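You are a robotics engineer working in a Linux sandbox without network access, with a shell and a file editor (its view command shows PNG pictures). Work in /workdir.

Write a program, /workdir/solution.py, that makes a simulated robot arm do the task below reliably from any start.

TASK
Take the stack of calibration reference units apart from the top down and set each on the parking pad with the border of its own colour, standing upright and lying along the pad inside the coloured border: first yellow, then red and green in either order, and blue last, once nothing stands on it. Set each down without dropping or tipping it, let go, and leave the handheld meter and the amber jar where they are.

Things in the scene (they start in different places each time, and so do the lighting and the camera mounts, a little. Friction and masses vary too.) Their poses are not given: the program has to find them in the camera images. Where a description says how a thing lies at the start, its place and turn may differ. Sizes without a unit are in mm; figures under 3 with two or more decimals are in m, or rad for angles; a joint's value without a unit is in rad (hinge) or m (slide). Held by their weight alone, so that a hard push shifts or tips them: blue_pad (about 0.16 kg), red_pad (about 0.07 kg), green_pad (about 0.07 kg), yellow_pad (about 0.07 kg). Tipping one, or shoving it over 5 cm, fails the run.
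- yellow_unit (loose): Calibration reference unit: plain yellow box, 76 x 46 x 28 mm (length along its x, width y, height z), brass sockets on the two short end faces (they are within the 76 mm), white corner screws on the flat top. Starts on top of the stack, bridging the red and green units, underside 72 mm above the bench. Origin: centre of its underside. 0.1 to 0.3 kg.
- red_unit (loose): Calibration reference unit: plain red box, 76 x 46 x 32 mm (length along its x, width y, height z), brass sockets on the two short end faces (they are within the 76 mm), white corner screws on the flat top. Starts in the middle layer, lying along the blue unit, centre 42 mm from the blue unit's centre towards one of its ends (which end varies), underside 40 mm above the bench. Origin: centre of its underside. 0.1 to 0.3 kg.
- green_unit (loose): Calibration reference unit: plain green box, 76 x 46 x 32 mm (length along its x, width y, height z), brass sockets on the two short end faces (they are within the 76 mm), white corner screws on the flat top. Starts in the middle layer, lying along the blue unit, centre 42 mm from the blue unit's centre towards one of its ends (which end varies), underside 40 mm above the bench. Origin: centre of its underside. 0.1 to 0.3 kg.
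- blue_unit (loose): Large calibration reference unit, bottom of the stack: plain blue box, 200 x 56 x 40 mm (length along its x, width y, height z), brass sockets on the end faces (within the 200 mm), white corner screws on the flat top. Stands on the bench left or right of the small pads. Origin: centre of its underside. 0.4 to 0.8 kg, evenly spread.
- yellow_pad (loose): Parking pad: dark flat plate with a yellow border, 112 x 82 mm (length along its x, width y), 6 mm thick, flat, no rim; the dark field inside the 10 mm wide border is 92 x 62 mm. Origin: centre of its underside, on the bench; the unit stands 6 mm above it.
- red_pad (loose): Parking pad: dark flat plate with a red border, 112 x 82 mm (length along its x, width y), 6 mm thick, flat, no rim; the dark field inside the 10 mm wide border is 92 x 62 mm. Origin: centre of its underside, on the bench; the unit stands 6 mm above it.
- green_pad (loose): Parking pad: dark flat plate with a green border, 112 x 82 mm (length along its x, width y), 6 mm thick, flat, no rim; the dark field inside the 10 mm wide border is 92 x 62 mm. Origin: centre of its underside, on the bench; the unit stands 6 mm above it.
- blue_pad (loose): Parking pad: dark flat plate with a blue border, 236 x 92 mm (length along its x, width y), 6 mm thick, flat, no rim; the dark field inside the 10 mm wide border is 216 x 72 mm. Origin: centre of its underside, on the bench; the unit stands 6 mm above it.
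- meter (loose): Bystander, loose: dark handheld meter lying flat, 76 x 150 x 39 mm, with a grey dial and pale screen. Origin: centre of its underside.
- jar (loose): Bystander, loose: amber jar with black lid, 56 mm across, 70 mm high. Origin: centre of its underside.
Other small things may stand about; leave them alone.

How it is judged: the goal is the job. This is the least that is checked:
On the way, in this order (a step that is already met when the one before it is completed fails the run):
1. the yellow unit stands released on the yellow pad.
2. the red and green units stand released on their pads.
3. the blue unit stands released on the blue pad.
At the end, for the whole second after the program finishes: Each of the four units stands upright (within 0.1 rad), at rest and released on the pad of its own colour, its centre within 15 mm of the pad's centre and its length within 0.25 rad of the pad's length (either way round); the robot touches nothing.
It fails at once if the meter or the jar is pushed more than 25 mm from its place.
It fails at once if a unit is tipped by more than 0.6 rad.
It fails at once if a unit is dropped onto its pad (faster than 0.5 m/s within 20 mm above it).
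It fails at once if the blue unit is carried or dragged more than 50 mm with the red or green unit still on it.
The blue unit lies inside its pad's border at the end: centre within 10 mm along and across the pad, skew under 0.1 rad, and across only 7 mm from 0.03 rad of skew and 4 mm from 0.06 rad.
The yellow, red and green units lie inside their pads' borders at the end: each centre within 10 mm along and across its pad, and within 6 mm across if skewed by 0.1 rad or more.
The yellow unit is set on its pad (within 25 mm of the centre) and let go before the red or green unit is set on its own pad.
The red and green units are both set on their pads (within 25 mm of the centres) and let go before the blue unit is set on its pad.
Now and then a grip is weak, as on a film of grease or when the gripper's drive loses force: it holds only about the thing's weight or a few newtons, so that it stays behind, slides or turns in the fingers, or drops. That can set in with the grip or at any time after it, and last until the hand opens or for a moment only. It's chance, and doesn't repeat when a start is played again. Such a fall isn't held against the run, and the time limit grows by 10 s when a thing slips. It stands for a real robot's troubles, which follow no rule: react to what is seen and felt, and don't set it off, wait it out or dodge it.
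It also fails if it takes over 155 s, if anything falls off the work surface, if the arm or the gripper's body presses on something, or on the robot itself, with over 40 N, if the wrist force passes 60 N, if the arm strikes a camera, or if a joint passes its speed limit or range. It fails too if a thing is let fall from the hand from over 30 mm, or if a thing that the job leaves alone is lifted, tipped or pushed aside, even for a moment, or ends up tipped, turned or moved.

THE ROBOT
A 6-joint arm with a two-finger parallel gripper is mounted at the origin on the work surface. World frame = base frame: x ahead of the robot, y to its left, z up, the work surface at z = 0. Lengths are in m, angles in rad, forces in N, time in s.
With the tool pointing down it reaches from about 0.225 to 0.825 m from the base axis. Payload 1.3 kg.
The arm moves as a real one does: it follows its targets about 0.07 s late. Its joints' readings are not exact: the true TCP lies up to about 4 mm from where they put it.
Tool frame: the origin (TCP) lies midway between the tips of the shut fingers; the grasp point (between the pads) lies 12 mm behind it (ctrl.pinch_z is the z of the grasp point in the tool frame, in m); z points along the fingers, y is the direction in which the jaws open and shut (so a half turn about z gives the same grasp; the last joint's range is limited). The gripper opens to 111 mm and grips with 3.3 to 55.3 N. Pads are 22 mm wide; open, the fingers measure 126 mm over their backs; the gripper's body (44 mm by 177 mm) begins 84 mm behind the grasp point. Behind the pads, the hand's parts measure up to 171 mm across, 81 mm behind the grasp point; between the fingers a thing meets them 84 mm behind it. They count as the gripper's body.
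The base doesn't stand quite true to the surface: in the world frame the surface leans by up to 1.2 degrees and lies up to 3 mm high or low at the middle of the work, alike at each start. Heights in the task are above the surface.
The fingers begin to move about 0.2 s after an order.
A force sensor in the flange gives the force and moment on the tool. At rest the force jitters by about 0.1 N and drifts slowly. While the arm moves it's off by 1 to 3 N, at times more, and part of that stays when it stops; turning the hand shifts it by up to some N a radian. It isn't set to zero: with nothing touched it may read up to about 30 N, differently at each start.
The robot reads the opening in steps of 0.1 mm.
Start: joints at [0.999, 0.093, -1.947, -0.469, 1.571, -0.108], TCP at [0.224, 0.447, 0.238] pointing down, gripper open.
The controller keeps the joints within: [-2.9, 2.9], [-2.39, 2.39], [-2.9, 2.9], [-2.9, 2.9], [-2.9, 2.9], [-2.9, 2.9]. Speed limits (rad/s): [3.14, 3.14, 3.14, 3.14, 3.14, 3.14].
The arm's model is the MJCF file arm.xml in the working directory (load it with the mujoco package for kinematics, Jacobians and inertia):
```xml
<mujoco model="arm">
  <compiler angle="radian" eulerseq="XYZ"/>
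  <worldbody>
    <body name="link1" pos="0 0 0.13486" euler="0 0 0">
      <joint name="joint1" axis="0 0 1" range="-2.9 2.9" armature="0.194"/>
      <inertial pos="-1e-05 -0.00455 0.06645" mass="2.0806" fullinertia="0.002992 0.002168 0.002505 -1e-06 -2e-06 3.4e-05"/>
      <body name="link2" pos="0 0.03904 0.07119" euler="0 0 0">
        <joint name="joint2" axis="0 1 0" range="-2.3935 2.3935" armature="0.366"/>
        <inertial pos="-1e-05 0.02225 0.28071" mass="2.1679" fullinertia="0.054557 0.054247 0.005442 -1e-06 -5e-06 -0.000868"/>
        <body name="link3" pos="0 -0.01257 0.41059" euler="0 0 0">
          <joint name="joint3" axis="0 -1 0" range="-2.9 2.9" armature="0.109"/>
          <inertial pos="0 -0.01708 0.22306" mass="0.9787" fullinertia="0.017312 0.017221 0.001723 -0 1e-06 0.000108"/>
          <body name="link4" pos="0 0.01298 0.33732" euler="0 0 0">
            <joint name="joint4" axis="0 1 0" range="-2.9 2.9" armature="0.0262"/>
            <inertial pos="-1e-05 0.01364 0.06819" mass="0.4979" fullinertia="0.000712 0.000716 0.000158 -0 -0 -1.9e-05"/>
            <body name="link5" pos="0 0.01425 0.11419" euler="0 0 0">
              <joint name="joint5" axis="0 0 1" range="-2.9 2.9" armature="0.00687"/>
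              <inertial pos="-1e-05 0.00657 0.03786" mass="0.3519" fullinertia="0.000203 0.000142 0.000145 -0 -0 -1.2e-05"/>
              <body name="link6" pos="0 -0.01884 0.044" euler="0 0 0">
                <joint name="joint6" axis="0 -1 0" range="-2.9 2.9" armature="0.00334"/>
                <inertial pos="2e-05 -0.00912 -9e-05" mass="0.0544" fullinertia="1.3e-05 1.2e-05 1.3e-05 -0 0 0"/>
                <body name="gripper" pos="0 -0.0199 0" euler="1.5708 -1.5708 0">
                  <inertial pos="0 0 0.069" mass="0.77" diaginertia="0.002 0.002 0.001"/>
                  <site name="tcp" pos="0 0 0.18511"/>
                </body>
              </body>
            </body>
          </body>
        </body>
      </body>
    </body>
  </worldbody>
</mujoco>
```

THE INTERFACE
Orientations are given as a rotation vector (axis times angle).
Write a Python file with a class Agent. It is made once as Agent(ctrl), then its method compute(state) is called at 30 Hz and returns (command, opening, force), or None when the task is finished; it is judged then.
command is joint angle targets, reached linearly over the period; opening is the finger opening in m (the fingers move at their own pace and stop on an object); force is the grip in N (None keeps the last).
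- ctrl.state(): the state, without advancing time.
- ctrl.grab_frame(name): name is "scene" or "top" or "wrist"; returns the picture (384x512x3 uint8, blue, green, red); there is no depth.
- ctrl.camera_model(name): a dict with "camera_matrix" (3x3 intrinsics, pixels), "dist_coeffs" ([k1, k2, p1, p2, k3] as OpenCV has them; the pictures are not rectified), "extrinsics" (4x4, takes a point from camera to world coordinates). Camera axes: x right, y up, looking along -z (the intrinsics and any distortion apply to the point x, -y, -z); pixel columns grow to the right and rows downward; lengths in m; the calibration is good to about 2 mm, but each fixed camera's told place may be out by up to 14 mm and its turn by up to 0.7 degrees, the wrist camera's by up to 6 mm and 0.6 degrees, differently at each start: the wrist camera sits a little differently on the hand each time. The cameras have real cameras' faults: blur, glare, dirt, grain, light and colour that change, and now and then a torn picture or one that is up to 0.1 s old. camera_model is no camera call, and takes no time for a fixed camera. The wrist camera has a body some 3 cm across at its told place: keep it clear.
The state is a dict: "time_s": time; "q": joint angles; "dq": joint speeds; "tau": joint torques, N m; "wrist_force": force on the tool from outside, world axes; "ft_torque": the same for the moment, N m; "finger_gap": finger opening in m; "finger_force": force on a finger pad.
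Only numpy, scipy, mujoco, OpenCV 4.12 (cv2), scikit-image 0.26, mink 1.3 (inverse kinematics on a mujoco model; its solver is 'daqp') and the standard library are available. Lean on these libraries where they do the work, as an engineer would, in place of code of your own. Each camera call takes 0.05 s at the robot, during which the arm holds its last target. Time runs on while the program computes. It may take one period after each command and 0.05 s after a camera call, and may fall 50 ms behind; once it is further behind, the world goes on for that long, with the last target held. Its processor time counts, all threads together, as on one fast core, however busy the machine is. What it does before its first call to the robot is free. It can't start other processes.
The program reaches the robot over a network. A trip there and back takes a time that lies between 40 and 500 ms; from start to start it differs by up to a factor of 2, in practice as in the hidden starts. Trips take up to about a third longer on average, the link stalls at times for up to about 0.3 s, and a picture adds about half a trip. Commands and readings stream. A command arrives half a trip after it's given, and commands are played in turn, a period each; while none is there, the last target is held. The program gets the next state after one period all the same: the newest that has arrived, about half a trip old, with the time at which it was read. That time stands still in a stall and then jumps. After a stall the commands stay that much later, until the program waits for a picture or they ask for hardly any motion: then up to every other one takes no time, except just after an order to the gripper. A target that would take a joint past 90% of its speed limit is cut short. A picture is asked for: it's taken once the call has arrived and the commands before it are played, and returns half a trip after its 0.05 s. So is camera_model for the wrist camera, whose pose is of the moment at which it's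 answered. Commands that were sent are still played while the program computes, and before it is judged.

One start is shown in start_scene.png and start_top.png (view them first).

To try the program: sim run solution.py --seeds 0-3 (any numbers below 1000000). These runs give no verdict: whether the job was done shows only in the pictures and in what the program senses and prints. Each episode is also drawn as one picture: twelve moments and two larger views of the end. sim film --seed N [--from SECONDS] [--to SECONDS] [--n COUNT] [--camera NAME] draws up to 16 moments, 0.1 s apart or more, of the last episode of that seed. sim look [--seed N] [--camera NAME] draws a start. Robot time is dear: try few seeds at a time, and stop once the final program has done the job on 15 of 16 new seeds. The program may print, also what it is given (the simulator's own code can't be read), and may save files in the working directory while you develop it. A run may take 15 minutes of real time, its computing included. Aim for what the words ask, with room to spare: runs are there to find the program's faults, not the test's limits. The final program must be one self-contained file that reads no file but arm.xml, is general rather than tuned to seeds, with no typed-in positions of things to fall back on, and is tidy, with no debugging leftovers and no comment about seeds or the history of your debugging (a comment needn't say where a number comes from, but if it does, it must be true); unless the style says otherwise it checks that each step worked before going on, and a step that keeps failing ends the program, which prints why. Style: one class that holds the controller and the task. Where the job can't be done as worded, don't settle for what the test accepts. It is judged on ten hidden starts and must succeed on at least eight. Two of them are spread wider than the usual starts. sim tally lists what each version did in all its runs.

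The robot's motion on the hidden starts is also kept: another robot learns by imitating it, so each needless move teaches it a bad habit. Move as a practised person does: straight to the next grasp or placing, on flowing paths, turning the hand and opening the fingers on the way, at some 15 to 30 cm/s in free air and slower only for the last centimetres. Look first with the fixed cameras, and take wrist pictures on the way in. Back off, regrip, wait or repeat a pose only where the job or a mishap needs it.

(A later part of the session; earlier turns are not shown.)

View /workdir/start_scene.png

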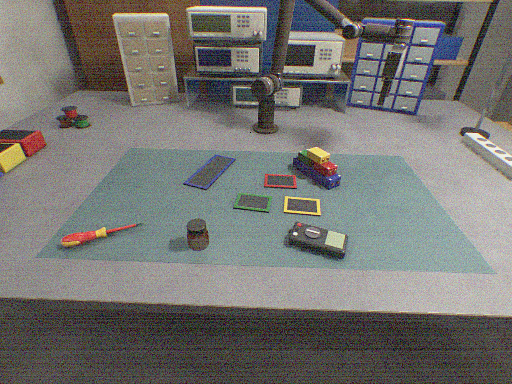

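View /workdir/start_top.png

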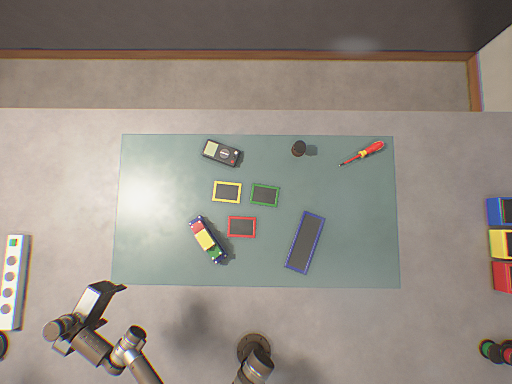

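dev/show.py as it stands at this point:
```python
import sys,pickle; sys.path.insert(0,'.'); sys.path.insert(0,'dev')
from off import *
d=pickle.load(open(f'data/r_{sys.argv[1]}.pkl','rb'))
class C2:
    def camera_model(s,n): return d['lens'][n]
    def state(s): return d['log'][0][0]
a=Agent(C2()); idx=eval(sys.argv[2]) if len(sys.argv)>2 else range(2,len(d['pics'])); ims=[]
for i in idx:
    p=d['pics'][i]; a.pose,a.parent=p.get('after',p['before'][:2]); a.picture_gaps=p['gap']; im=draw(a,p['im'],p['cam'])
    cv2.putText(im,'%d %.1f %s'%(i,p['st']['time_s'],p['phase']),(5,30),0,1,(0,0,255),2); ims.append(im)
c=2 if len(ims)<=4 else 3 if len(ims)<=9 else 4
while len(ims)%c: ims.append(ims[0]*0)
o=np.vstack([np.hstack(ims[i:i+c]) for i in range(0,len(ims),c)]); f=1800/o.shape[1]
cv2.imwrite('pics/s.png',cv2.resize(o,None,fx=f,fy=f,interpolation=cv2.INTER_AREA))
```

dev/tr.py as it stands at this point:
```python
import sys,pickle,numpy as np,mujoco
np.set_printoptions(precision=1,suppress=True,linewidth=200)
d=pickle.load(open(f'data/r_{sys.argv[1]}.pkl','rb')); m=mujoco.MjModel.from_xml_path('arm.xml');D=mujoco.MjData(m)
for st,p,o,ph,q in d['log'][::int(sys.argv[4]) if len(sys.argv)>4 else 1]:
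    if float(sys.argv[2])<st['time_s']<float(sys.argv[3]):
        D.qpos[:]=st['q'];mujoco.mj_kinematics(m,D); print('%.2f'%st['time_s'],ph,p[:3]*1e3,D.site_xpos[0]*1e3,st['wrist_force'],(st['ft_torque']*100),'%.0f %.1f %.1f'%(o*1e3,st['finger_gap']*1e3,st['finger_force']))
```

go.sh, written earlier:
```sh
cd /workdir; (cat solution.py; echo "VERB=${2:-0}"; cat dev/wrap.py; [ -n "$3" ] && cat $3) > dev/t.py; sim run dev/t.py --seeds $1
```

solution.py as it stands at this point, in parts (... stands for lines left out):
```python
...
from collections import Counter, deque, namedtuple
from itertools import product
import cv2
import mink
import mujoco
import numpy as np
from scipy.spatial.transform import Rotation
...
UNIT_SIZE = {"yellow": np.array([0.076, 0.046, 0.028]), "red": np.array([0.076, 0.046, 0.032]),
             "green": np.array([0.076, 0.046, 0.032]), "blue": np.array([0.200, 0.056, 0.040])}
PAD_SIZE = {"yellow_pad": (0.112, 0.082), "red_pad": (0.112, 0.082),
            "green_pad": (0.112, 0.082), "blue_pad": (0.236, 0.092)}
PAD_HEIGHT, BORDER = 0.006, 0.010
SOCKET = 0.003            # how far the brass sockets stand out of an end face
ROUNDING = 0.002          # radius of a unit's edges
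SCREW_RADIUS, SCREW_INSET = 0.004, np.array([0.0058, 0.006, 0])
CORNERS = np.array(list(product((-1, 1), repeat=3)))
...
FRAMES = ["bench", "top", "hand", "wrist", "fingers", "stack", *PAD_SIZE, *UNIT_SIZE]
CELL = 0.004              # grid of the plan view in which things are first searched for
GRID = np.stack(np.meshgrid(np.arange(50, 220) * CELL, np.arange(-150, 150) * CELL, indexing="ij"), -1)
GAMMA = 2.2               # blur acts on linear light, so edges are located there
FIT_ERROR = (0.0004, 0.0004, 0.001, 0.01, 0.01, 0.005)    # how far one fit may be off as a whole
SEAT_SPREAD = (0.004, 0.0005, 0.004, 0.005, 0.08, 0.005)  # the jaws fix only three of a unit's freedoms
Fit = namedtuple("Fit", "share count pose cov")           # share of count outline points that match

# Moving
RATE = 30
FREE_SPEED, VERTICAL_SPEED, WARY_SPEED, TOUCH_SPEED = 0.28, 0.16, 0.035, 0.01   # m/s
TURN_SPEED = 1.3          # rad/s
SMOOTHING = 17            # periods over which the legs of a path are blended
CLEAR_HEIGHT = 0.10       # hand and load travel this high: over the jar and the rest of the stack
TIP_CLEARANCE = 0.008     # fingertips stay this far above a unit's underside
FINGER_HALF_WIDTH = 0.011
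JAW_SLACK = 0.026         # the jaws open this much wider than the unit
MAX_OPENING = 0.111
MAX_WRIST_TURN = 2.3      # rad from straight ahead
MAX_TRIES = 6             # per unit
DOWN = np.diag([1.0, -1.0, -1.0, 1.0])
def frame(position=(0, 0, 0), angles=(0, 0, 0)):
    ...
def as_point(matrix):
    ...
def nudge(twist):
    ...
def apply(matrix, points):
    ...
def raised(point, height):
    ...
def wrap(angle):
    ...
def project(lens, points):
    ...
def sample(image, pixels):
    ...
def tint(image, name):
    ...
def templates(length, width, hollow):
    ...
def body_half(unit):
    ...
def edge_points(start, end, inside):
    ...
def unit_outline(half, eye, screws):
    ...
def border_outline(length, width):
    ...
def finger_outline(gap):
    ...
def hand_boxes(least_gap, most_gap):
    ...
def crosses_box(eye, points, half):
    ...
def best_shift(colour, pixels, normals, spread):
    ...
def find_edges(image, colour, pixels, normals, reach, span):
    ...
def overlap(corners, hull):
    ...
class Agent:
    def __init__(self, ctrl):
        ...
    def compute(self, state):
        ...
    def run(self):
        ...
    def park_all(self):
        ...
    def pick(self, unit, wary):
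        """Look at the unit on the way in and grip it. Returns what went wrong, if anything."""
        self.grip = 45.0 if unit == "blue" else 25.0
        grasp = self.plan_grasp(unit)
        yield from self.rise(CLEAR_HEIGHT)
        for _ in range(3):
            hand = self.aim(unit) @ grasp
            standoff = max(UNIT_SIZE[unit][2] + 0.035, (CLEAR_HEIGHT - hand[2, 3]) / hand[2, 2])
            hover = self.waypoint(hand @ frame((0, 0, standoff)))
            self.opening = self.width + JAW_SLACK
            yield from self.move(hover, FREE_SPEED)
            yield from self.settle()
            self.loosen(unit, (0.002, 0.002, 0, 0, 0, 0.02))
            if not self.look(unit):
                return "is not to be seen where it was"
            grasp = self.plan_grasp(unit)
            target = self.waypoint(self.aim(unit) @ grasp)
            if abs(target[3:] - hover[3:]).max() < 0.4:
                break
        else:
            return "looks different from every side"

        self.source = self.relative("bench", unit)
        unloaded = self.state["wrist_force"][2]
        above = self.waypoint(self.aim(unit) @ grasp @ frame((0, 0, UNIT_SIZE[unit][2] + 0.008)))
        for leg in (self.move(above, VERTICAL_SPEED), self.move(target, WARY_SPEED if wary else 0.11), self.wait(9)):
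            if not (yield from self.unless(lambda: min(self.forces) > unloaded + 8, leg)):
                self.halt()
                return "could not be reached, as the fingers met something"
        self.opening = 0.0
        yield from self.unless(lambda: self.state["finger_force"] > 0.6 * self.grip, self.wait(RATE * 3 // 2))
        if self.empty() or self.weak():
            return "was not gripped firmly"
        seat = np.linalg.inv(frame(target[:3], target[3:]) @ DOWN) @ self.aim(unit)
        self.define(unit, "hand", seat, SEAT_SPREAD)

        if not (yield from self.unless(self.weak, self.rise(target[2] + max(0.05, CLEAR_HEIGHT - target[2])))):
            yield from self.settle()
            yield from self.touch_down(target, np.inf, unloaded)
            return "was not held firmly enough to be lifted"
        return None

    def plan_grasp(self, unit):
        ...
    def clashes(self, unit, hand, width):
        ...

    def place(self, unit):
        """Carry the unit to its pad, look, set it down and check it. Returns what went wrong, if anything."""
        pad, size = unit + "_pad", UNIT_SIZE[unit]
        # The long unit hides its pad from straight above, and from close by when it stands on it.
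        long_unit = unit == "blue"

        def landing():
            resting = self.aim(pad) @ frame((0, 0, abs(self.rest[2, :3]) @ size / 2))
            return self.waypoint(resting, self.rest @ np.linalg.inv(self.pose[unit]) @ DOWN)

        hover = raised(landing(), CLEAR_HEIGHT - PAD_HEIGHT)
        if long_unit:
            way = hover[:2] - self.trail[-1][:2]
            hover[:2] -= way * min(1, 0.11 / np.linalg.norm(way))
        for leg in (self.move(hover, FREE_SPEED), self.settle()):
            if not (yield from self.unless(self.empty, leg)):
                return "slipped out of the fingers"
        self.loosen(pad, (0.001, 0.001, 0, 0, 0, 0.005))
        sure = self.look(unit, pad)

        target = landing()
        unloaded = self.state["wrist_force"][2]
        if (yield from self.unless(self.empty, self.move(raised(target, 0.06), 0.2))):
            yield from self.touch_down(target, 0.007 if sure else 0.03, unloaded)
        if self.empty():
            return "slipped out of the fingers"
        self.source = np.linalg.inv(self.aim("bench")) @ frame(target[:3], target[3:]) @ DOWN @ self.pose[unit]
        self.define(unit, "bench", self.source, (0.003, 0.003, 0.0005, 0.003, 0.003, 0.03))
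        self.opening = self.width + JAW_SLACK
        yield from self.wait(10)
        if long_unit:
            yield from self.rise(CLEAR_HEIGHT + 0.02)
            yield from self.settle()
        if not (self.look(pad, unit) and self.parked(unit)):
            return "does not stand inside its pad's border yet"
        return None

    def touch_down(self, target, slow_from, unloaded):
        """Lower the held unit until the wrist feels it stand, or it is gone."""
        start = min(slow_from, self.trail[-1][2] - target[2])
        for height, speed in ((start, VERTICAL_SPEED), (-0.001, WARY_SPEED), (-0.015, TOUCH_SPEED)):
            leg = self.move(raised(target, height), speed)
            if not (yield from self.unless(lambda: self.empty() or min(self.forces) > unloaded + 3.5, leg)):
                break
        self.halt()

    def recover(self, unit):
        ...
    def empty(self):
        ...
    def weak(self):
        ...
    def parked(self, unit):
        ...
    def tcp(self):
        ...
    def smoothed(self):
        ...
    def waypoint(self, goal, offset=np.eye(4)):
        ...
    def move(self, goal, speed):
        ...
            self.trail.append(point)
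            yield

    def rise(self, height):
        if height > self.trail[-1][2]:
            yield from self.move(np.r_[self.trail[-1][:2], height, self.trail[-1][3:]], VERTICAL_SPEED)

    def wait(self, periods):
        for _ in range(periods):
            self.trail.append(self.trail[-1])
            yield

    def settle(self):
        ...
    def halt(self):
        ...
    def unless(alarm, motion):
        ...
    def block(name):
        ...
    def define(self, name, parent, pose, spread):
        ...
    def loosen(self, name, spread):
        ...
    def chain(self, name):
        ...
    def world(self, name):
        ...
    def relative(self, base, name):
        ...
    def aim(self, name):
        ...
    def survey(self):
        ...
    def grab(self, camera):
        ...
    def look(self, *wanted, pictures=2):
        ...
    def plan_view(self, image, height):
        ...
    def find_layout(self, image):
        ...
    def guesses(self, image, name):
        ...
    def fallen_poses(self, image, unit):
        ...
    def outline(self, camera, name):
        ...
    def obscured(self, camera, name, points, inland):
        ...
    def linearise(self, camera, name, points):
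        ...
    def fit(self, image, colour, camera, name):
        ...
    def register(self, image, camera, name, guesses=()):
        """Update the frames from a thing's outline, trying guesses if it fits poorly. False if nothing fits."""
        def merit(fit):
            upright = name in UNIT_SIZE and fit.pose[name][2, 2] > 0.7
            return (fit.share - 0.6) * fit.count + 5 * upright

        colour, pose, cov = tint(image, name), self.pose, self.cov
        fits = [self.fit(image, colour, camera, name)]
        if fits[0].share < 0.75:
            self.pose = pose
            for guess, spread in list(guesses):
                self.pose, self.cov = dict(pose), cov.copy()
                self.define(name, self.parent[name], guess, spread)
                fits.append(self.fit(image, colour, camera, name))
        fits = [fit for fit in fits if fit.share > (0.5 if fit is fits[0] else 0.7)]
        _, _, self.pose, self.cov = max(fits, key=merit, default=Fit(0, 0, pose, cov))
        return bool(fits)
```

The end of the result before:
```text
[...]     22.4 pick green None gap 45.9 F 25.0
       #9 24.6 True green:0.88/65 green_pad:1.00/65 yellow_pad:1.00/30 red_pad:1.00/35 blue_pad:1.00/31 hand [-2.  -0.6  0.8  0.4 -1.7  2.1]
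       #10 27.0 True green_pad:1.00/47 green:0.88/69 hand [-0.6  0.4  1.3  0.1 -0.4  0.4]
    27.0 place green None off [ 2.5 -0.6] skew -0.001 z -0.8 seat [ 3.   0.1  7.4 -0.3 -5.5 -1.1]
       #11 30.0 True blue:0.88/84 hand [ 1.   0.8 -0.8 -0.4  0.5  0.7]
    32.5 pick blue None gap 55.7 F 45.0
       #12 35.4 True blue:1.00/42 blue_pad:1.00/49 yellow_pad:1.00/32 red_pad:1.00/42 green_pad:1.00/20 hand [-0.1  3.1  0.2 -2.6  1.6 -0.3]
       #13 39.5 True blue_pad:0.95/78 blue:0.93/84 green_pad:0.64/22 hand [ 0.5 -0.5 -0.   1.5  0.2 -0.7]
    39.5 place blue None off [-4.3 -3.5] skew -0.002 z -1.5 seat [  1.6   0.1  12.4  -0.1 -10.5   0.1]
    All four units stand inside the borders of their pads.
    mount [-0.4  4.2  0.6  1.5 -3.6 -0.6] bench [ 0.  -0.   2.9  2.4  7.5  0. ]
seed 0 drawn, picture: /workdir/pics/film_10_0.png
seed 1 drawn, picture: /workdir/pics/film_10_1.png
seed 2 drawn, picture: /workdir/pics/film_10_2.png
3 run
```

```bash
cd /workdir; python3 dev/show.py 4511336 '[8,9,10,11,12,13]'; python3 dev/tr.py 4511336 30.3 39.5 3
```

View /workdir/pics/s.png

View /workdir/pics/film_10_1.png

```text
30.40 pick blue [ 554.8 -205.2  100. ] [ 580.4 -173.7  102.7] [  3.7 -11.3  -7.1] [-15.1   6.7 -10.8] 82 82.0 0.0
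30.48 pick blue [ 554.  -206.2  100. ] [ 569.2 -192.1  102.8] [  4.2 -12.3  -6.1] [-16.7   2.8 -11.3] 82 82.0 0.0
30.57 pick blue [ 554.  -206.2  100. ] [ 559.7 -205.1  102.8] [  4.9 -12.6  -6.6] [-18.7   1.2 -11. ] 82 82.0 0.0
31.01 pick blue [ 554.  -206.2   99.3] [ 553.2 -209.4  101. ] [  3.7 -12.5  -6.2] [-18.1   0.8  -9.3] 82 82.0 0.0
31.12 pick blue [ 554.2 -206.    95.7] [ 553.5 -208.3  100.9] [  3.7 -12.3  -6.5] [-18.1  -1.2  -9.3] 82 82.0 0.0
31.18 pick blue [ 554.6 -205.4   87.6] [ 553.7 -207.7  100.8] [  3.7 -12.1  -6.3] [-16.6  -0.2  -9.5] 82 82.0 0.0
31.30 pick blue [ 555.2 -204.6   75.5] [ 554.1 -207.   100.9] [  3.6 -12.7  -6.1] [-17.1  -0.1  -8.9] 82 82.0 0.0
31.42 pick blue [ 555.8 -203.8   62. ] [ 555.9 -206.8   99.7] [  3.9 -12.6  -4.3] [-16.5  -1.2 -10.1] 82 82.0 0.0
31.52 pick blue [ 556.1 -203.2   49.3] [ 555.7 -205.5   89.1] [  3.3 -11.7  -5.6] [-17.5   1.7 -10.7] 82 82.0 0.0
31.62 pick blue [ 556.2 -202.9   38. ] [ 555.8 -204.3   75. ] [  3.8 -11.9  -7. ] [-17.6   0.8  -9.7] 82 82.0 0.0
31.72 pick blue [ 556.1 -202.8   27.5] [ 556.1 -203.3   61. ] [  2.9 -12.6  -5.8] [-15.9   1.1  -9.6] 82 82.0 0.0
31.82 pick blue [ 556.  -202.8   17.7] [ 556.4 -202.8   48.4] [  3.  -12.3  -5.5] [-16.3   0.4  -9.8] 82 82.0 0.0
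31.92 pick blue [ 555.9 -202.7   10. ] [ 556.5 -202.7   37.1] [  4.1 -12.2  -6.3] [-17.3   1.3 -10.9] 82 82.0 0.0
32.00 pick blue [ 555.9 -202.7    5.4] [ 556.4 -202.7   28. ] [  3.3 -12.6  -6.2] [-16.8  -0.  -11.6] 0 82.0 0.0
32.08 pick blue [ 555.8 -202.7    3.7] [ 556.2 -202.6   20.3] [  3.1 -12.1  -7.3] [-19.    1.3  -9.2] 0 82.0 0.0
32.22 pick blue [ 555.8 -202.7    3.5] [ 555.8 -202.5    8.7] [  2.9 -12.6  -6.4] [-15.7   0.8 -10.6] 0 82.0 0.0
32.32 pick blue [ 555.8 -202.7    3.5] [ 555.8 -202.5    4.8] [  3.1 -12.4  -6.3] [-16.1   1.2 -10.1] 0 82.0 0.0
32.42 pick blue [ 555.8 -202.7    3.5] [ 556.  -202.6    3.7] [  3.3 -11.9  -6. ] [-16.1   0.3  -9.9] 0 81.4 0.0
32.51 pick blue [ 555.8 -202.7    3.5] [ 556.1 -202.7    3.7] [  3.4 -12.1  -5.4] [-16.9   0.7  -9.8] 0 70.9 0.0
32.60 pick blue [ 555.8 -202.7    3.5] [ 556.1 -202.7    3.7] [  3.4 -12.2  -6.1] [-16.1   0.1  -9.3] 0 57.0 0.0
32.72 pick blue [ 555.8 -202.7    3.8] [ 556.1 -202.6    3.7] [  4.  -11.9  -6.1] [-17.2  -1.8 -11.2] 0 55.7 45.0
32.81 pick blue [ 555.8 -202.7    6.3] [ 556.1 -202.6    3.7] [  4.3 -12.   -6.1] [-19.6  -4.9  -9.9] 0 55.7 45.0
32.91 pick blue [ 555.8 -202.7   13.1] [ 556.1 -202.6    3.7] [  4.1 -12.2  -6.2] [-20.4  -3.1  -9.8] 0 55.7 45.0
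33.00 pick blue [ 555.8 -202.7   24.6] [ 556.1 -202.6    3.7] [  4.  -12.3  -6. ] [-19.9  -2.4 -10.9] 0 55.7 45.0
33.12 pick blue [ 555.8 -202.7   39.1] [ 555.5 -202.3    3.8] [  5.1 -13.   -7.5] [-42.2 -51.1  -9.1] 0 55.7 45.0
33.23 pick blue [ 555.8 -202.7   54.3] [ 550.4 -200.     6.3] [  2.9 -12.4 -13.7] [-12.6   7.3 -10.1] 0 55.7 45.0
33.32 place blue [ 555.8 -202.5   69.4] [ 551.5 -199.5   17.6] [  5.4 -13.6 -12.4] [-30.  -27.4  -8.6] 0 55.7 45.0
33.42 place blue [ 555.8 -199.9   83.2] [ 550.  -198.2   31.3] [  2.9 -11.7 -13.8] [-19.5  -1.6 -10.7] 0 55.7 45.0
33.52 place blue [ 555.8 -190.5   93.4] [ 549.8 -198.3   47.9] [  2.1 -11.4 -12.7] [-19.8  -2.3  -8.9] 0 55.7 45.0
33.62 place blue [ 555.6 -172.4   98.9] [ 550.1 -198.9   62.2] [  3.9 -12.1 -12.3] [-19.4  -4.1  -9.5] 0 55.7 45.0
33.72 place blue [ 555.5 -147.6  100.7] [ 549.2 -198.9   76.1] [  3.2 -13.4 -11.6] [-41.7   4.5  -8.2] 0 55.7 45.0
33.81 place blue [ 555.3 -120.3  101.2] [ 549.9 -191.7   86.4] [  2.9 -12.9 -13.3] [-33.5   9.6 -10.1] 0 55.7 45.0
33.91 place blue [555.1 -92.8 101.6] [ 553.9 -176.3   96.1] [  2.8 -15.1 -10.5] [-38.8  -8.2 -11.2] 0 55.7 45.0
34.01 place blue [554.9 -65.3 102. ] [ 553.3 -151.    97.8] [  3.  -14.6 -12.7] [-22.9   2.2 -12.6] 0 55.7 45.0
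34.11 place blue [554.7 -37.8 102.4] [ 552.  -122.1   96.6] [  1.4 -13.4 -14.1] [-15.2   5.1 -15.1] 0 55.7 45.0
34.20 place blue [554.5 -10.3 102.8] [552.5 -96.7  97.6] [  1.9 -14.4 -12.8] [-16.6   0.3 -16.7] 0 55.7 45.0
34.33 place blue [554.4  17.2 103.2] [552.2 -62.4  98.2] [  1.9 -15.2 -12.2] [-17.1   4.6 -18.7] 0 55.7 45.0
34.41 place blue [554.2  44.7 103.6] [552.1 -39.5  98.5] [  1.  -14.  -13.7] [-15.5   6.  -19.5] 0 55.7 45.0
34.52 place blue [554.   72.1 104. ] [551.9  -9.9  99. ] [  3.2 -14.4 -11.5] [-14.9   5.7 -23.2] 0 55.7 45.0
34.62 place blue [553.8  99.6 104.4] [551.8  17.5  99.4] [  1.3 -14.5 -10.9] [-13.3   2.8 -22.4] 0 55.7 45.0
34.72 place blue [553.6 127.1 104.8] [550.   44.9  99.2] [  0.7 -15.5 -12.8] [-12.4   6.9 -23.1] 0 55.7 45.0
34.82 place blue [553.4 154.6 105.2] [547.9  72.2  99.9] [  0.  -15.2 -13.3] [-12.8  10.8 -33.3] 0 55.7 45.0
34.92 place blue [553.3 182.1 105.5] [547.6  99.4 102.9] [ -0.1 -15.8 -11.6] [-11.   11.8 -24.9] 0 55.7 45.0
35.02 place blue [553.1 208.2 105.9] [547.7 129.  104.5] [ -0.9 -17.2 -12.5] [ -8.9   8.8 -23.3] 0 55.7 45.0
35.08 place blue [552.9 229.  106.2] [547.3 142.5 104.6] [  0.  -15.8 -12.9] [-10.5  10.4 -23.6] 0 55.7 45.0
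35.23 place blue [552.9 241.2 106.4] [546.7 183.3 105.1] [ -3.  -15.6 -11.8] [ -7.3  10.  -23.9] 0 55.7 45.0
35.31 place blue [552.8 245.6 106.5] [546.3 205.8 105.4] [ -0.  -14.7 -12.7] [ -5.4   8.3 -24.5] 0 55.7 45.0
35.42 place blue [552.8 246.2 106.5] [545.  232.4 105.8] [ -0.4 -10.7 -11.8] [ 12.2  10.  -25.1] 0 55.7 45.0
35.83 place blue [552.8 246.3 106.4] [550.  247.4 106.4] [ -2.1 -13.4 -12.5] [ -3.6  10.1 -21.4] 0 55.7 45.0
35.94 place blue [553.1 248.  105.9] [550.4 248.6 106.2] [ -2.1 -13.9 -11.8] [ -4.8  10.3 -21.9] 0 55.7 45.0
36.03 place blue [554.  254.  103.9] [550.8 248.8 106.2] [ -2.2 -14.1 -12.2] [ -3.2  11.1 -24.8] 0 55.7 45.0
36.13 place blue [555.8 265.6 100.1] [551.7 248.1 106.1] [ -2.1 -14.1 -12.1] [ -7.   11.6 -23.1] 0 55.7 45.0
36.24 place blue [558.3 281.5  95. ] [554.  247.1 105.2] [ -2.6 -14.  -12.1] [ -7.4  15.6 -23.3] 0 55.7 45.0
36.33 place blue [561.  299.   89.3] [557.3 249.1 103.2] [ -2.4 -14.8 -12.4] [ -5.6  15.2 -23.7] 0 55.7 45.0
36.43 place blue [563.7 316.5  83.5] [560.9 259.1  99.2] [ -1.2 -17.4 -12.4] [-23.    6.8 -24.5] 0 55.7 45.0
36.53 place blue [566.2 332.4  76.9] [560.7 282.3  93.8] [ -1.9 -13.6 -11.9] [ -4.9  12.  -23. ] 0 55.7 45.0
36.62 place blue [568.  344.   68.2] [560.3 301.5  88.7] [ -2.8 -14.4 -12.6] [ -4.6  10.4 -23.7] 0 55.7 45.0
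36.73 place blue [568.9 350.   56.7] [560.5 327.4  81.8] [ -2.4 -11.9 -12.5] [ 22.9  19.4 -24.2] 0 55.7 45.0
36.83 place blue [569.2 351.7  43.3] [563.7 339.8  75.7] [ -2.4 -14.4 -13.2] [ -0.5   2.5 -23.9] 0 55.7 45.0
36.93 place blue [569.2 351.8  30.8] [564.3 351.5  65.6] [ -2.3 -11.7 -11.6] [ 13.5  13.5 -21.9] 0 55.7 45.0
37.03 place blue [569.2 351.8  21.4] [566.3 353.8  53.1] [ -2.5 -14.  -11.6] [  1.9   8.3 -23.9] 0 55.7 45.0
37.11 place blue [569.2 351.8  15.8] [567.3 352.7  44.3] [ -3.4 -14.6 -13.4] [-18.5  34.4 -22.7] 0 55.7 45.0
37.23 place blue [569.2 351.8  12.7] [571.8 353.8  33.2] [ -2.1 -14.2 -11.7] [ -0.9   2.8 -22.1] 0 55.7 45.0
37.33 place blue [569.2 351.8  10.8] [571.  353.9  23.8] [ -1.9 -13.7 -12.1] [ -2.7   9.9 -22. ] 0 55.7 45.0
37.42 place blue [569.2 351.8   9.5] [569.4 354.3  17.1] [ -1.5 -13.4 -12.1] [ -5.6  12.6 -22.4] 0 55.7 45.0
37.54 place blue [569.2 351.8   8.5] [568.9 354.8  13.4] [ -1.9 -13.7 -12.4] [  0.5  12.8 -23. ] 0 55.7 45.0
37.62 place blue [569.2 351.8   7.5] [569.3 353.8  12. ] [ -1.5 -13.6 -11.9] [ -4.9   8.4 -22. ] 0 55.7 45.0
37.73 place blue [569.2 351.8   6.5] [569.8 353.   10.8] [ -2.  -13.5 -11.2] [ -1.5  19.7 -22. ] 0 55.7 45.0
37.79 place blue [569.2 351.8   5.5] [570.1 353.   10.7] [ -2.5 -14.3  -9.3] [-13.9  44.5 -22.6] 0 55.7 45.0
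37.92 place blue [569.2 351.8  10.7] [571.  353.2  10.7] [ -3.4 -14.1  -5. ] [-28.1  76.1 -22.9] 82 55.7 45.0
38.04 place blue [569.2 351.8  10.7] [571.7 353.5  10.6] [ -4.4 -14.7  -1.4] [-43.2 108.4 -22.3] 82 55.7 45.0
38.13 place blue [569.2 351.8  10.7] [572.1 353.6  10.6] [ -4.  -14.9   1.6] [-56.6 127.7 -24.5] 82 55.7 45.0
38.23 place blue [569.2 351.8  10.7] [572.1 353.6  10.7] [ -0.2 -13.   -1.5] [ -7.2  51.6 -22.6] 82 55.7 45.0
38.34 place blue [569.2 351.8  11.5] [570.9 352.6   9.2] [ -1.6 -14.2  -5.1] [ -3.9  10.6 -22.2] 82 58.4 0.0
38.43 place blue [569.2 351.8  15.3] [571.6 349.1   8.6] [ -0.4 -14.   -5.2] [-14.   -1.4 -21.7] 82 70.5 0.0
38.52 place blue [569.2 351.8  23.9] [571.1 348.9   8. ] [ -0.5 -13.8  -4.5] [ -2.9   0.2 -23.7] 82 80.1 0.0
38.62 place blue [569.2 351.8  37. ] [569.9 348.6   7.8] [ -1.5 -14.2  -6.4] [ -5.5  12.8 -21.4] 82 81.7 0.0
38.73 place blue [569.2 351.8  52.3] [569.2 349.4  11.3] [ -2.1 -14.   -6.2] [ -2.7  11.  -22. ] 82 82.0 0.0
38.84 place blue [569.2 351.8  67.9] [567.6 350.   21.4] [ -1.9 -14.8  -6.9] [ -3.   10.8 -24.4] 82 82.0 0.0
38.92 place blue [569.2 351.8  83.5] [566.  350.5  30.6] [ -2.7 -14.1  -7.2] [ -6.2  13.2 -23.4] 82 82.0 0.0
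38.92 place blue [569.2 351.8  98.4] [566.  350.5  30.6] [ -2.7 -14.1  -7.2] [ -6.2  13.2 -23.4] 82 82.0 0.0
38.92 place blue [569.2 351.8 110.2] [566.  350.5  30.6] [ -2.7 -14.1  -7.2] [ -6.2  13.2 -23.4] 82 82.0 0.0
39.23 place blue [569.2 351.8 117.1] [568.  352.3  68.5] [ -1.9 -13.1  -5.9] [ -1.6  10.1 -23.2] 82 82.0 0.0
39.33 place blue [569.2 351.8 119.7] [566.9 350.8  67.7] [ -1.7 -12.6  -7.4] [ -2.3   4.  -22.6] 82 82.0 0.0
39.43 place blue [569.2 351.8 120. ] [566.9 350.6  81.6] [ -1.8 -13.4  -6.7] [ -3.1  11.  -23.7] 82 82.0 0.0
```

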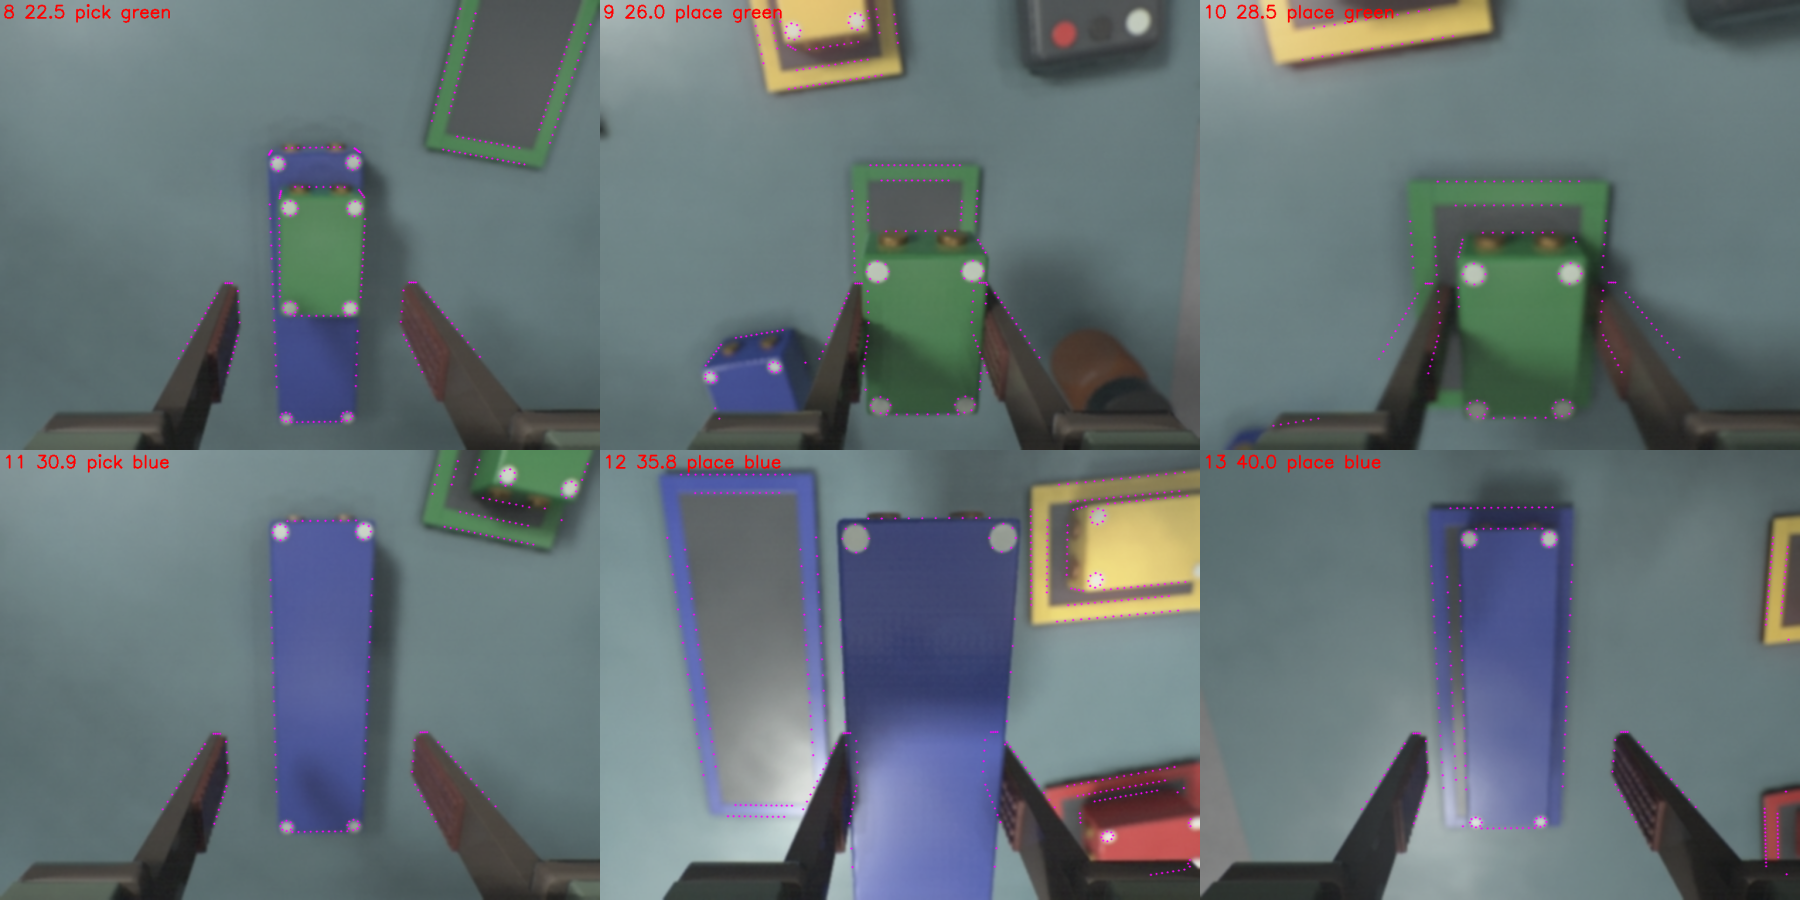

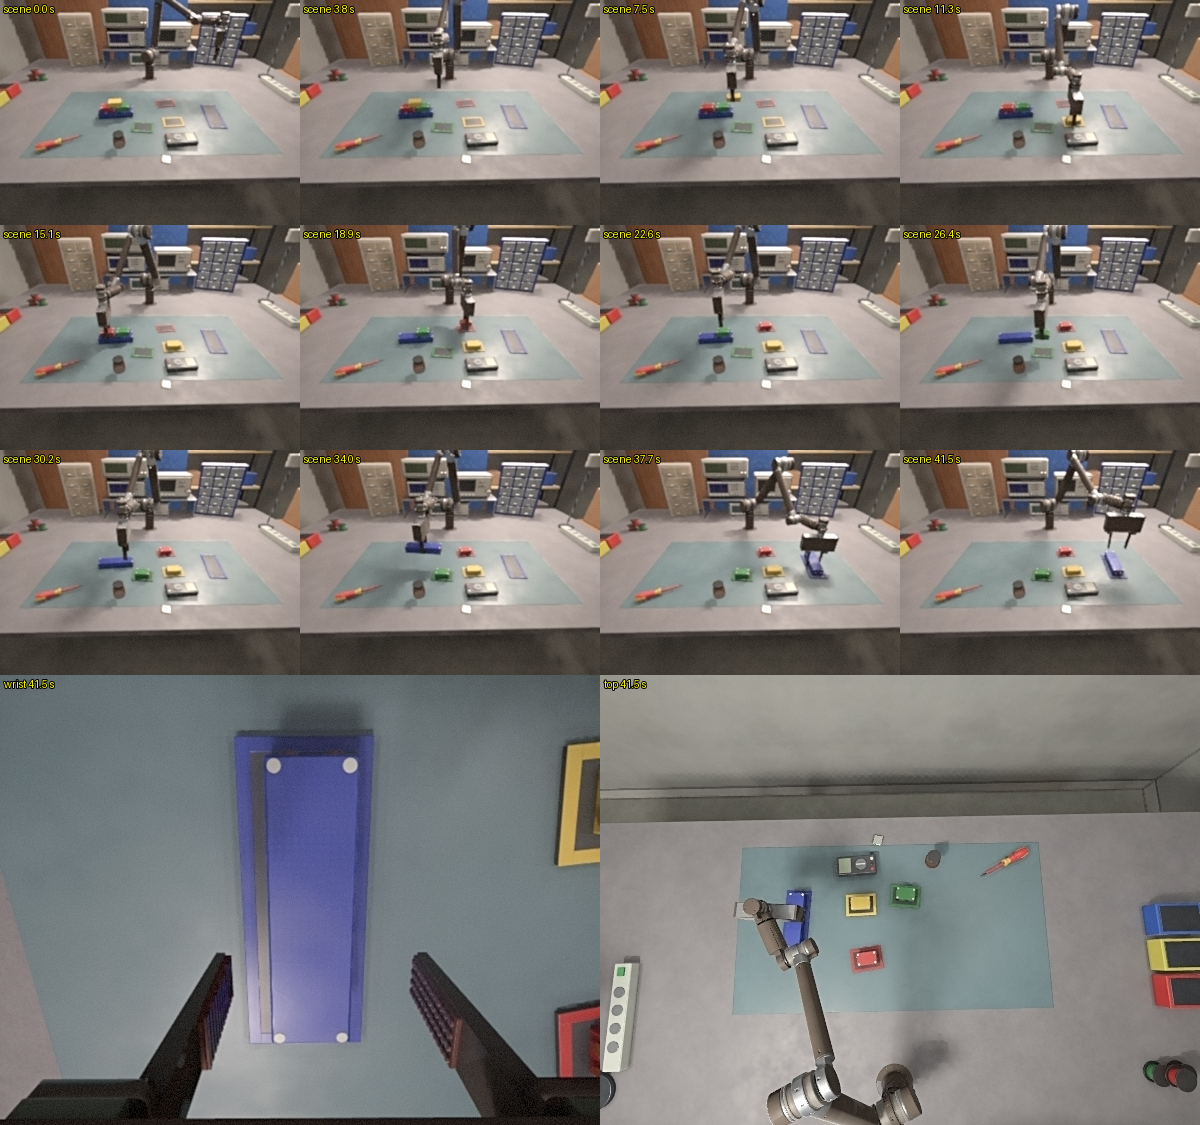

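```bash
cd /workdir; python3 - <<'E'
s=open('solution.py').read()
def rep(a,b):
    global s
    assert s.count(a)==1,a
    s=s.replace(a,b)
rep("""            hand = self.aim(unit) @ grasp
            standoff = max(UNIT_SIZE[unit][2] + 0.035, (CLEAR_HEIGHT - hand[2, 3]) / hand[2, 2])
            hover = self.waypoint(hand @ frame((0, 0, standoff)))
            self.opening = self.width + JAW_SLACK
            yield from self.move(hover, FREE_SPEED)
            yield from self.settle()
""","""            hover = self.waypoint(self.aim(unit) @ grasp @ frame((0, 0, UNIT_SIZE[unit][2] + 0.018)))
            self.opening = self.width + JAW_SLACK
            yield from self.arc_to(hover, max(CLEAR_HEIGHT, hover[2] + 0.025))
""")
rep("""        above = self.waypoint(self.aim(unit) @ grasp @ frame((0, 0, UNIT_SIZE[unit][2] + 0.008)))
        for leg in (self.move(above, VERTICAL_SPEED), self.move(target""","""        above = self.waypoint(self.aim(unit) @ grasp @ frame((0, 0, UNIT_SIZE[unit][2] + 0.004)))
        for leg in (self.move(above, 0.11), self.move(target""")
a=s.index("        # The long unit hides"); b=s.index("        def landing")
s=s[:a]+"        long_unit = unit == \"blue\"\n\n"+s[b:]
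a=s.index("        hover = raised(landing()"); b=s.index("        self.loosen(pad, (0.001")
s=s[:a]+'''        # From straight above the long unit would hide its pad, so it stops a little to one side.
        target = landing()
        aside = apply(frame(angles=(target[3], 0, 0)), np.array([-0.008, -0.008, 0]) * long_unit)
        hover = raised(target, LOOK_HEIGHT) + np.r_[aside, 0, 0, 0]
        if not (yield from self.unless(self.empty, self.arc_to(hover, target[2] + CLEAR_HEIGHT - PAD_HEIGHT))):
            return "slipped out of the fingers"
'''+s[b:]
rep("""        unloaded = self.state["wrist_force"][2]
        if (yield from self.unless(self.empty, self.move(raised(target, 0.06), 0.2))):
            yield from self.touch_down(target, 0.007 if sure else 0.03, unloaded)
""","""        yield from self.touch_down(target, 0.007 if sure else LOOK_HEIGHT)
""")
rep("def touch_down(self, target, slow_from, unloaded):","def touch_down(self, target, slow_from):")
rep("self.touch_down(target, np.inf, unloaded)","self.touch_down(target, np.inf)")
rep("""        start = min(slow_from, self.trail[-1][2] - target[2])
        for height, speed in ((start, VERTICAL_SPEED)""","""        unloaded = self.state["wrist_force"][2]
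        start = min(slow_from, self.trail[-1][2] - target[2])
        for height, speed in ((start, CLOSE_SPEED)""")
s=s.replace("self.move(above, 0.11)","self.move(above, CLOSE_SPEED)").replace("wary else 0.11","wary else CLOSE_SPEED")
rep("FREE_SPEED, VERTICAL_SPEED, WARY_SPEED, TOUCH_SPEED = 0.28, 0.16, 0.035, 0.01   # m/s","FREE_SPEED, VERTICAL_SPEED, CLOSE_SPEED, WARY_SPEED, TOUCH_SPEED = 0.28, 0.17, 0.11, 0.035, 0.01   # m/s")
rep("TIP_CLEARANCE = ","LOOK_HEIGHT = 0.035       # a unit is this far above its pad for the last picture\nTIP_CLEARANCE = ")
rep("""    def wait(self, periods):""",'''    def arc_to(self, goal, height):
        """Cross over at a height and come to rest at the goal from above."""
        yield from self.move(np.r_[goal[:2], height, goal[3:]], FREE_SPEED)
        yield from self.move(goal, VERTICAL_SPEED)
        yield from self.settle()

    def wait(self, periods):''')
rep("""        if long_unit:
            yield from self.rise(CLEAR_HEIGHT + 0.02)""","""        if long_unit:    # only from higher up does it fit into the picture
            yield from self.rise(CLEAR_HEIGHT + 0.02)""")
rep("fits[0].share < 0.75","fits[0].share < 0.65")
rep("+ 5 * upright","+ 5 * upright + 8 * (fit is fits[0])")
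open('solution.py','w').write(s)
E
bash dev/go.sh 1-4 1
```

```text
seed 1: ran (47.98 s, 0.45 s of it while the program computed)
  peaks (forces smoothed over 0.04 s; joint_speed as a share of its limit): {'wrist_N': 14.98, 'joint_speed': 0.44}
  printed:
    id 4511336
    yellow_pad:1.00/120 red_pad:1.00/120 green_pad:1.00/120 blue_pad:1.00/124 yellow:1.00/50 red:0.79/33 green:0.80/30 blue:0.90/52 fingers:0.98/54
       #2 4.8 True yellow:0.99/82 green_pad:1.00/73 hand [ 0.8 -0.4 -0.  -0.6  0.4  0.6]
    6.7 pick yellow None gap 45.9 F 25.0
       #3 9.2 True yellow:0.88/58 yellow_pad:1.00/47 red_pad:1.00/25 hand [ 1.   0.1  1.4 -0.9  0.5  1.5]
       #4 11.1 True yellow_pad:1.00/47 yellow:0.74/58 hand [ 0.4  1.   0.5 -0.5 -0.2  0.5]
    11.1 place yellow None off [ 0.2 -0.9] skew -0.007 z -1.2 seat [  2.2   0.3   8.1  -0.2 -15.8   0.4]
       #5 14.1 True red:0.94/84 hand [-0.2  0.3 -0.5 -0.1  0.3  0. ]
    16.0 pick red None gap 45.9 F 24.9
       #6 18.6 True red:0.95/55 red_pad:1.00/42 hand [ 0.8 -0.2  0.6 -0.   0.1  0.3]
       #7 20.4 True red_pad:1.00/47 red:0.85/68 hand [ 0.2 -0.   1.2 -0.3 -0.2  0.5]
    20.4 place red None off [ 0.1 -1.7] skew -0.000 z 1.5 seat [  1.1   0.1  10.4   0.4 -12.5   1.6]
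       #8 23.0 True green:0.86/84 green_pad:1.00/82 hand [-0.1 -0.5 -1.3  1.1  0.2 -0.2]
    24.9 pick green None gap 45.9 F 15.1
    25.4 place green slipped out of the fingers off [-124.   103.7] skew 0.174 
    The green unit slipped out of the fingers; looking for it again.
       t=25.4 tcp [ 553.9 -158.9   79.6]
       #9 27.2 True green:0.76/84 green_pad:1.00/92 hand [-0.1  0.2 -1.3  0.1  0.3  0.1]
       #10 27.5 True blue:0.84/89 green_pad:1.00/91 hand [-0.5 -0.   0.6 -0.7  0.7  0.3]
       found green [ 549.7 -160.    55.5] up [-0.  0. 10.] {'red', 'yellow'}
       #11 28.9 True green:0.80/84 green_pad:1.00/84 hand [ 0.5 -0.1 -0.9  0.4  0.4 -0.4]
    31.4 pick green None gap 45.9 F 25.0
       #12 33.3 True green:0.78/59 green_pad:1.00/46 yellow_pad:0.93/30 hand [-0.4  0.1  0.9 -0.  -0.6  0.4]
       #13 35.3 True green_pad:1.00/46 green:0.78/59 yellow_pad:0.96/27 hand [ 0.4  2.1  0.6 -0.3 -0.8  0. ]
    35.3 place green None off [ 1.5 -3.2] skew -0.001 z -1.2 seat [ 2.   0.1 10.8  0.3 -7.7  1.5]
       #14 37.7 True blue:0.97/68 green_pad:1.00/34 hand [-1.3  5.   0.1 -2.8  1.6  4.1]
    39.8 pick blue None gap 55.7 F 45.0
       #15 43.1 True blue:1.00/42 blue_pad:1.00/34 hand [-0.6  0.   0.1  0.1 -0.1  0. ]
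       #16 46.5 True blue_pad:1.00/78 blue:0.90/68 yellow_pad:1.00/23 red_pad:0.97/30 hand [-0.7  1.5  0.5  0.9  0.6  2.9]
    46.5 place blue None off [-4.   1.2] skew -0.005 z -2.0 seat [ 0.3  0.  12.6 -0.  -9.6  0.4]
    All four units stand inside the borders of their pads.
    mount [ 5.1  2.3 -2.   4.  -1.6 -6.2] bench [ 0.  -0.   1.9  6.5  8.7 -0. ]
seed 2: ran (48.93 s, 0.44 s of it while the program computed)
  peaks (forces smoothed over 0.04 s; joint_speed as a share of its limit): {'wrist_N': 15.65, 'joint_speed': 0.38}
  printed:
    id 4697771
    yellow_pad:1.00/120 red_pad:1.00/120 green_pad:1.00/120 blue_pad:1.00/124 yellow:0.94/50 red:0.81/31 green:0.68/38 blue:0.75/51 fingers:1.00/54
       #2 3.3 True yellow:0.87/82 hand [ 0.2  0.6 -0.1  0.1  0.3  0.2]
    5.3 pick yellow None gap 45.9 F 24.9
       #3 7.4 True yellow:0.81/58 yellow_pad:1.00/63 red_pad:1.00/93 hand [-2.5  1.1  0.3 -1.5 -0.9  1.2]
       #4 9.2 True yellow_pad:0.91/44 yellow:0.85/60 red_pad:0.95/37 hand [-1.2  0.5  0.8 -0.8 -1.1 -0.5]
    9.2 place yellow None off [ 4.3 -0.7] skew 0.001 z 0.3 seat [  2.4   0.    6.5   0.4 -12.5  -0.9]
       #5 11.9 True red:0.96/84 hand [ 0.8  0.4 -0.7 -0.1  0.4  0.2]
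    13.7 pick red None gap 45.9 F 25.0
       #6 16.2 True red:0.91/58 red_pad:1.00/51 yellow_pad:1.00/78 -green_pad:0.25/16 hand [-0.9 -0.4  0.6 -1.2  0.5 -0.5]
       #7 18.3 True red_pad:1.00/46 red:0.96/67 yellow_pad:0.97/73 hand [-0.5 -0.3  0.6 -1.3 -0.1 -0.2]
    18.3 place red None off [ 1.9 -2.1] skew -0.002 z -1.0 seat [ 0.3  0.1  8.2  0.  -6.5 -0.6]
       #8 21.0 True green:0.89/84 yellow_pad:1.00/16 hand [ 0.8 -0.3 -1.9  0.2 -0.7  0.3]
    22.9 pick green None gap 45.9 F 25.0
       #9 25.5 True green:0.86/58 green_pad:1.00/58 yellow_pad:1.00/16 red_pad:1.00/28 hand [-1.9  0.5 -0.3 -0.  -0.1  1.7]
       #10 27.5 True green_pad:1.00/46 green:0.87/68 yellow_pad:1.00/15 red_pad:1.00/13 hand [ 0.1  0.7  0.3 -0.1 -0.1  0.7]
    27.5 place green None off [ 2.3 -1.7] skew 0.000 z 1.7 seat [ 0.8  0.1 10.   0.4 -6.4 -0.6]
       #11 30.6 True blue:0.97/68 hand [-0.1  1.  -0.2 -0.2  0.1  0.7]
    33.7 pick blue was not held firmly enough to be lifted gap 46.0 F 0.0
    The blue unit was not held firmly enough to be lifted; looking for it again.
       t=33.7 tcp [495.9 356.6  43. ]
       #12 35.7 True blue:0.92/84 yellow_pad:0.96/52 hand [ 0.2 -0.6 -0.2  0.9  0.5  2.9]
       #13 36.0 True yellow_pad:0.98/53 hand [-0.6 -1.1  0.3  0.8  0.1  0.7]
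       found blue [479.1 344.7  19.9] up [ 0. -0. 10.] {'yellow', 'red', 'green'}
       #14 37.4 True blue:0.96/68 hand [ 0.7  0.7 -1.6 -0.3  0.2 -0. ]
    40.6 pick blue None gap 55.9 F 44.9
       #15 44.3 True blue:1.00/41 blue_pad:1.00/50 hand [ 0.8 -0.8 -0.2  0.2  0.2  0.3]
       #16 47.5 True blue_pad:1.00/78 blue:0.91/68 green_pad:0.68/28 hand [-0.3  0.3  0.5 -0.1  0.1  0.1]
    47.5 place blue None off [-1.7  2.1] skew 0.001 z -0.2 seat [ 2.4  0.2 13.6 -0.3 -8.1  0.6]
    All four units stand inside the borders of their pads.
    mount [ 0.1  4.3  0.4  0.3 -1.6 -3.2] bench [ 0.  -0.   2.2  3.4  7.7  0. ]
seed 3: ran (37.92 s, 0.39 s of it while the program computed)
  peaks (forces smoothed over 0.04 s; joint_speed as a share of its limit): {'wrist_N': 10.13, 'joint_speed': 0.32}
  printed:
    id 4818634
    yellow_pad:1.00/120 red_pad:1.00/120 green_pad:1.00/120 blue_pad:1.00/124 yellow:1.00/50 red:0.77/30 green:0.97/32 blue:0.74/50 fingers:0.98/54
       #2 4.3 True yellow:0.91/82 yellow_pad:1.00/120 hand [0.6 0.1 0.1 0.5 0.6 0.4]
    6.1 pick yellow None gap 45.9 F 24.9
       #3 7.9 True yellow:0.91/57 yellow_pad:1.00/49 red_pad:0.99/89 green_pad:1.00/12 hand [-0.2 -0.5  0.2  0.1 -0.5  0.4]
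       #4 9.5 True yellow_pad:1.00/46 yellow:0.94/65 red_pad:0.85/62 hand [ 0.5 -1.2 -0.3  1.  -0.8  0.3]
    9.5 place yellow None off [-2.2 -2.2] skew -0.002 z 1.0 seat [ 0.4  0.2  9.1 -0.3 -3.8 -0.6]
       #5 11.7 True red:0.87/84 yellow_pad:1.00/80 green_pad:0.96/47 hand [ 0.5 -0.2 -1.2  1.2  1.   0.3]
    13.4 pick red None gap 45.9 F 24.9
       #6 15.8 True red:0.90/58 red_pad:1.00/53 yellow_pad:1.00/60 hand [-0.6  0.8  0.3  0.9  1.1  0.4]
       #7 17.6 True red_pad:1.00/47 red:0.90/62 yellow_pad:0.97/30 hand [0.  0.3 0.4 1.7 0.1 1.4]
    17.6 place red None off [-1.2 -2.1] skew 0.002 z -0.8 seat [  0.8   0.1  11.3  -0.5 -13.1  -0.3]
       #8 20.2 True green:0.73/84 yellow_pad:0.91/58 hand [ 1.4  0.6 -1.2 -0.5  1.   0.7]
    22.0 pick green None gap 45.9 F 24.9
       #9 24.3 True green:0.78/58 green_pad:1.00/58 yellow_pad:1.00/34 red_pad:0.88/17 hand [-0.7  0.9  0.4 -0.3 -0.6  0.3]
       #10 26.0 True green_pad:0.98/46 green:0.79/73 yellow_pad:1.00/34 hand [-0.2 -0.7  0.5  0.7 -1.2 -0.1]
    26.0 place green None off [-0.9 -3. ] skew 0.005 z -0.1 seat [  1.3  -0.   10.8  -0.8 -14.    0.7]
       #11 28.6 True blue:1.00/58 yellow_pad:0.97/61 hand [ 1.   0.3  0.6 -0.3  0.5  0.5]
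    30.7 pick blue None gap 55.7 F 45.0
       #12 33.4 True blue:1.00/42 blue_pad:1.00/33 green_pad:1.00/35 hand [0.3 0.2 0.  0.2 0.2 1. ]
       #13 36.5 True blue_pad:1.00/78 blue:0.96/84 green_pad:1.00/63 hand [-0.   0.3  0.5  0.3  0.4  0.7]
    36.5 place blue None off [-2.5 -2.1] skew 0.001 z -1.2 seat [ 1.1  0.  12.5  0.1 -5.9  1. ]
    All four units stand inside the borders of their pads.
    mount [ 1.6  0.6 -3.8  1.2  2.4 -1.9] bench [ 0.  -0.   1.3  3.5  5.  -0. ]
seed 4: ran (42.72 s, 0.43 s of it while the program computed)
  peaks (forces smoothed over 0.04 s; joint_speed as a share of its limit): {'wrist_N': 11.2, 'joint_speed': 0.59}
  printed:
    id 4538282
    yellow_pad:1.00/120 red_pad:1.00/120 green_pad:1.00/120 blue_pad:1.00/124 yellow:0.86/50 red:0.91/33 green:0.75/36 blue:0.92/50 fingers:0.91/54
       #2 3.1 True yellow:0.96/82 hand [-0.1 -0.2  0.5  0.2  0.7  0.2]
    5.0 pick yellow None gap 45.9 F 25.0
       #3 8.0 True yellow:0.84/58 yellow_pad:1.00/58 green_pad:0.83/120 hand [-1.3 -0.4  1.1 -0.9 -0.7  1.6]
       #4 10.0 True yellow_pad:0.98/41 yellow:0.97/59 green_pad:0.88/77 hand [-0.1  0.3  0.5 -2.  -0.4  0.7]
    10.0 place yellow None off [ 5.5 -3.1] skew 0.003 z -0.7 seat [-1.4  0.3  6.5 -0.6 -3.9  0.4]
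       #5 13.3 True red:0.83/84 hand [ 0.9  0.9 -0.9 -0.3  0.7 -0.1]
    15.2 pick red None gap 45.9 F 25.0
       #6 17.6 True red:0.83/58 red_pad:1.00/45 hand [-0.5 -0.5  0.2  0.1 -0.1  0.4]
       #7 19.5 True red_pad:1.00/46 red:0.80/60 hand [-0.6  0.3  0.1 -0.3 -0.9  0.3]
    19.5 place red None off [ 1.  -2.1] skew -0.013 z 0.3 seat [  1.    0.1   9.5  -0.1 -12.6  -1. ]
       #8 22.3 True green:0.76/84 hand [ 0.5  0.5 -0.9  0.   0.3  0.1]
    24.1 pick green None gap 45.9 F 25.0
       #9 26.9 True green:0.78/58 green_pad:1.00/48 yellow_pad:1.00/73 red_pad:1.00/29 hand [-1.6  0.1  0.   0.5  0.   1. ]
       #10 28.7 True green_pad:0.98/46 green:0.74/61 yellow_pad:0.59/34 red_pad:1.00/16 hand [-0.7  1.1  0.6  0.9 -0.4  2.1]
    28.7 place green None off [ 2.1 -2.8] skew -0.001 z 0.5 seat [ 0.7  0.   9.7 -0.8 -4.8 -1. ]
       #11 31.9 True blue:0.97/58 hand [ 0.3 -0.  -0.1 -0.   0.3  0.1]
    34.1 pick blue None gap 55.7 F 45.0
       #12 38.0 True blue:0.95/41 blue_pad:1.00/34 hand [-0.2  1.1  0.3 -0.3 -0.2  0.8]
       #13 41.3 True blue_pad:1.00/78 blue:0.74/84 green_pad:1.00/33 hand [ 0.6 -0.6  1.4 -2.5  1.5  3.4]
    41.3 place blue None off [-3.6 -2. ] skew 0.000 z -1.1 seat [-0.2  0.1 12.2  0.1 -6.2  0.5]
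    All four units stand inside the borders of their pads.
    mount [ 1.1 -1.7  1.4 -0.4 -1.3 -8.3] bench [ 0.  -0.   1.8  1.8  9.2  0. ]
seed 1 drawn, picture: /workdir/pics/film_14_1.png
seed 2 drawn, picture: /workdir/pics/film_14_2.png
seed 3 drawn, picture: /workdir/pics/film_14_3.png
seed 4 drawn, picture: /workdir/pics/film_14_4.png
4 run
```

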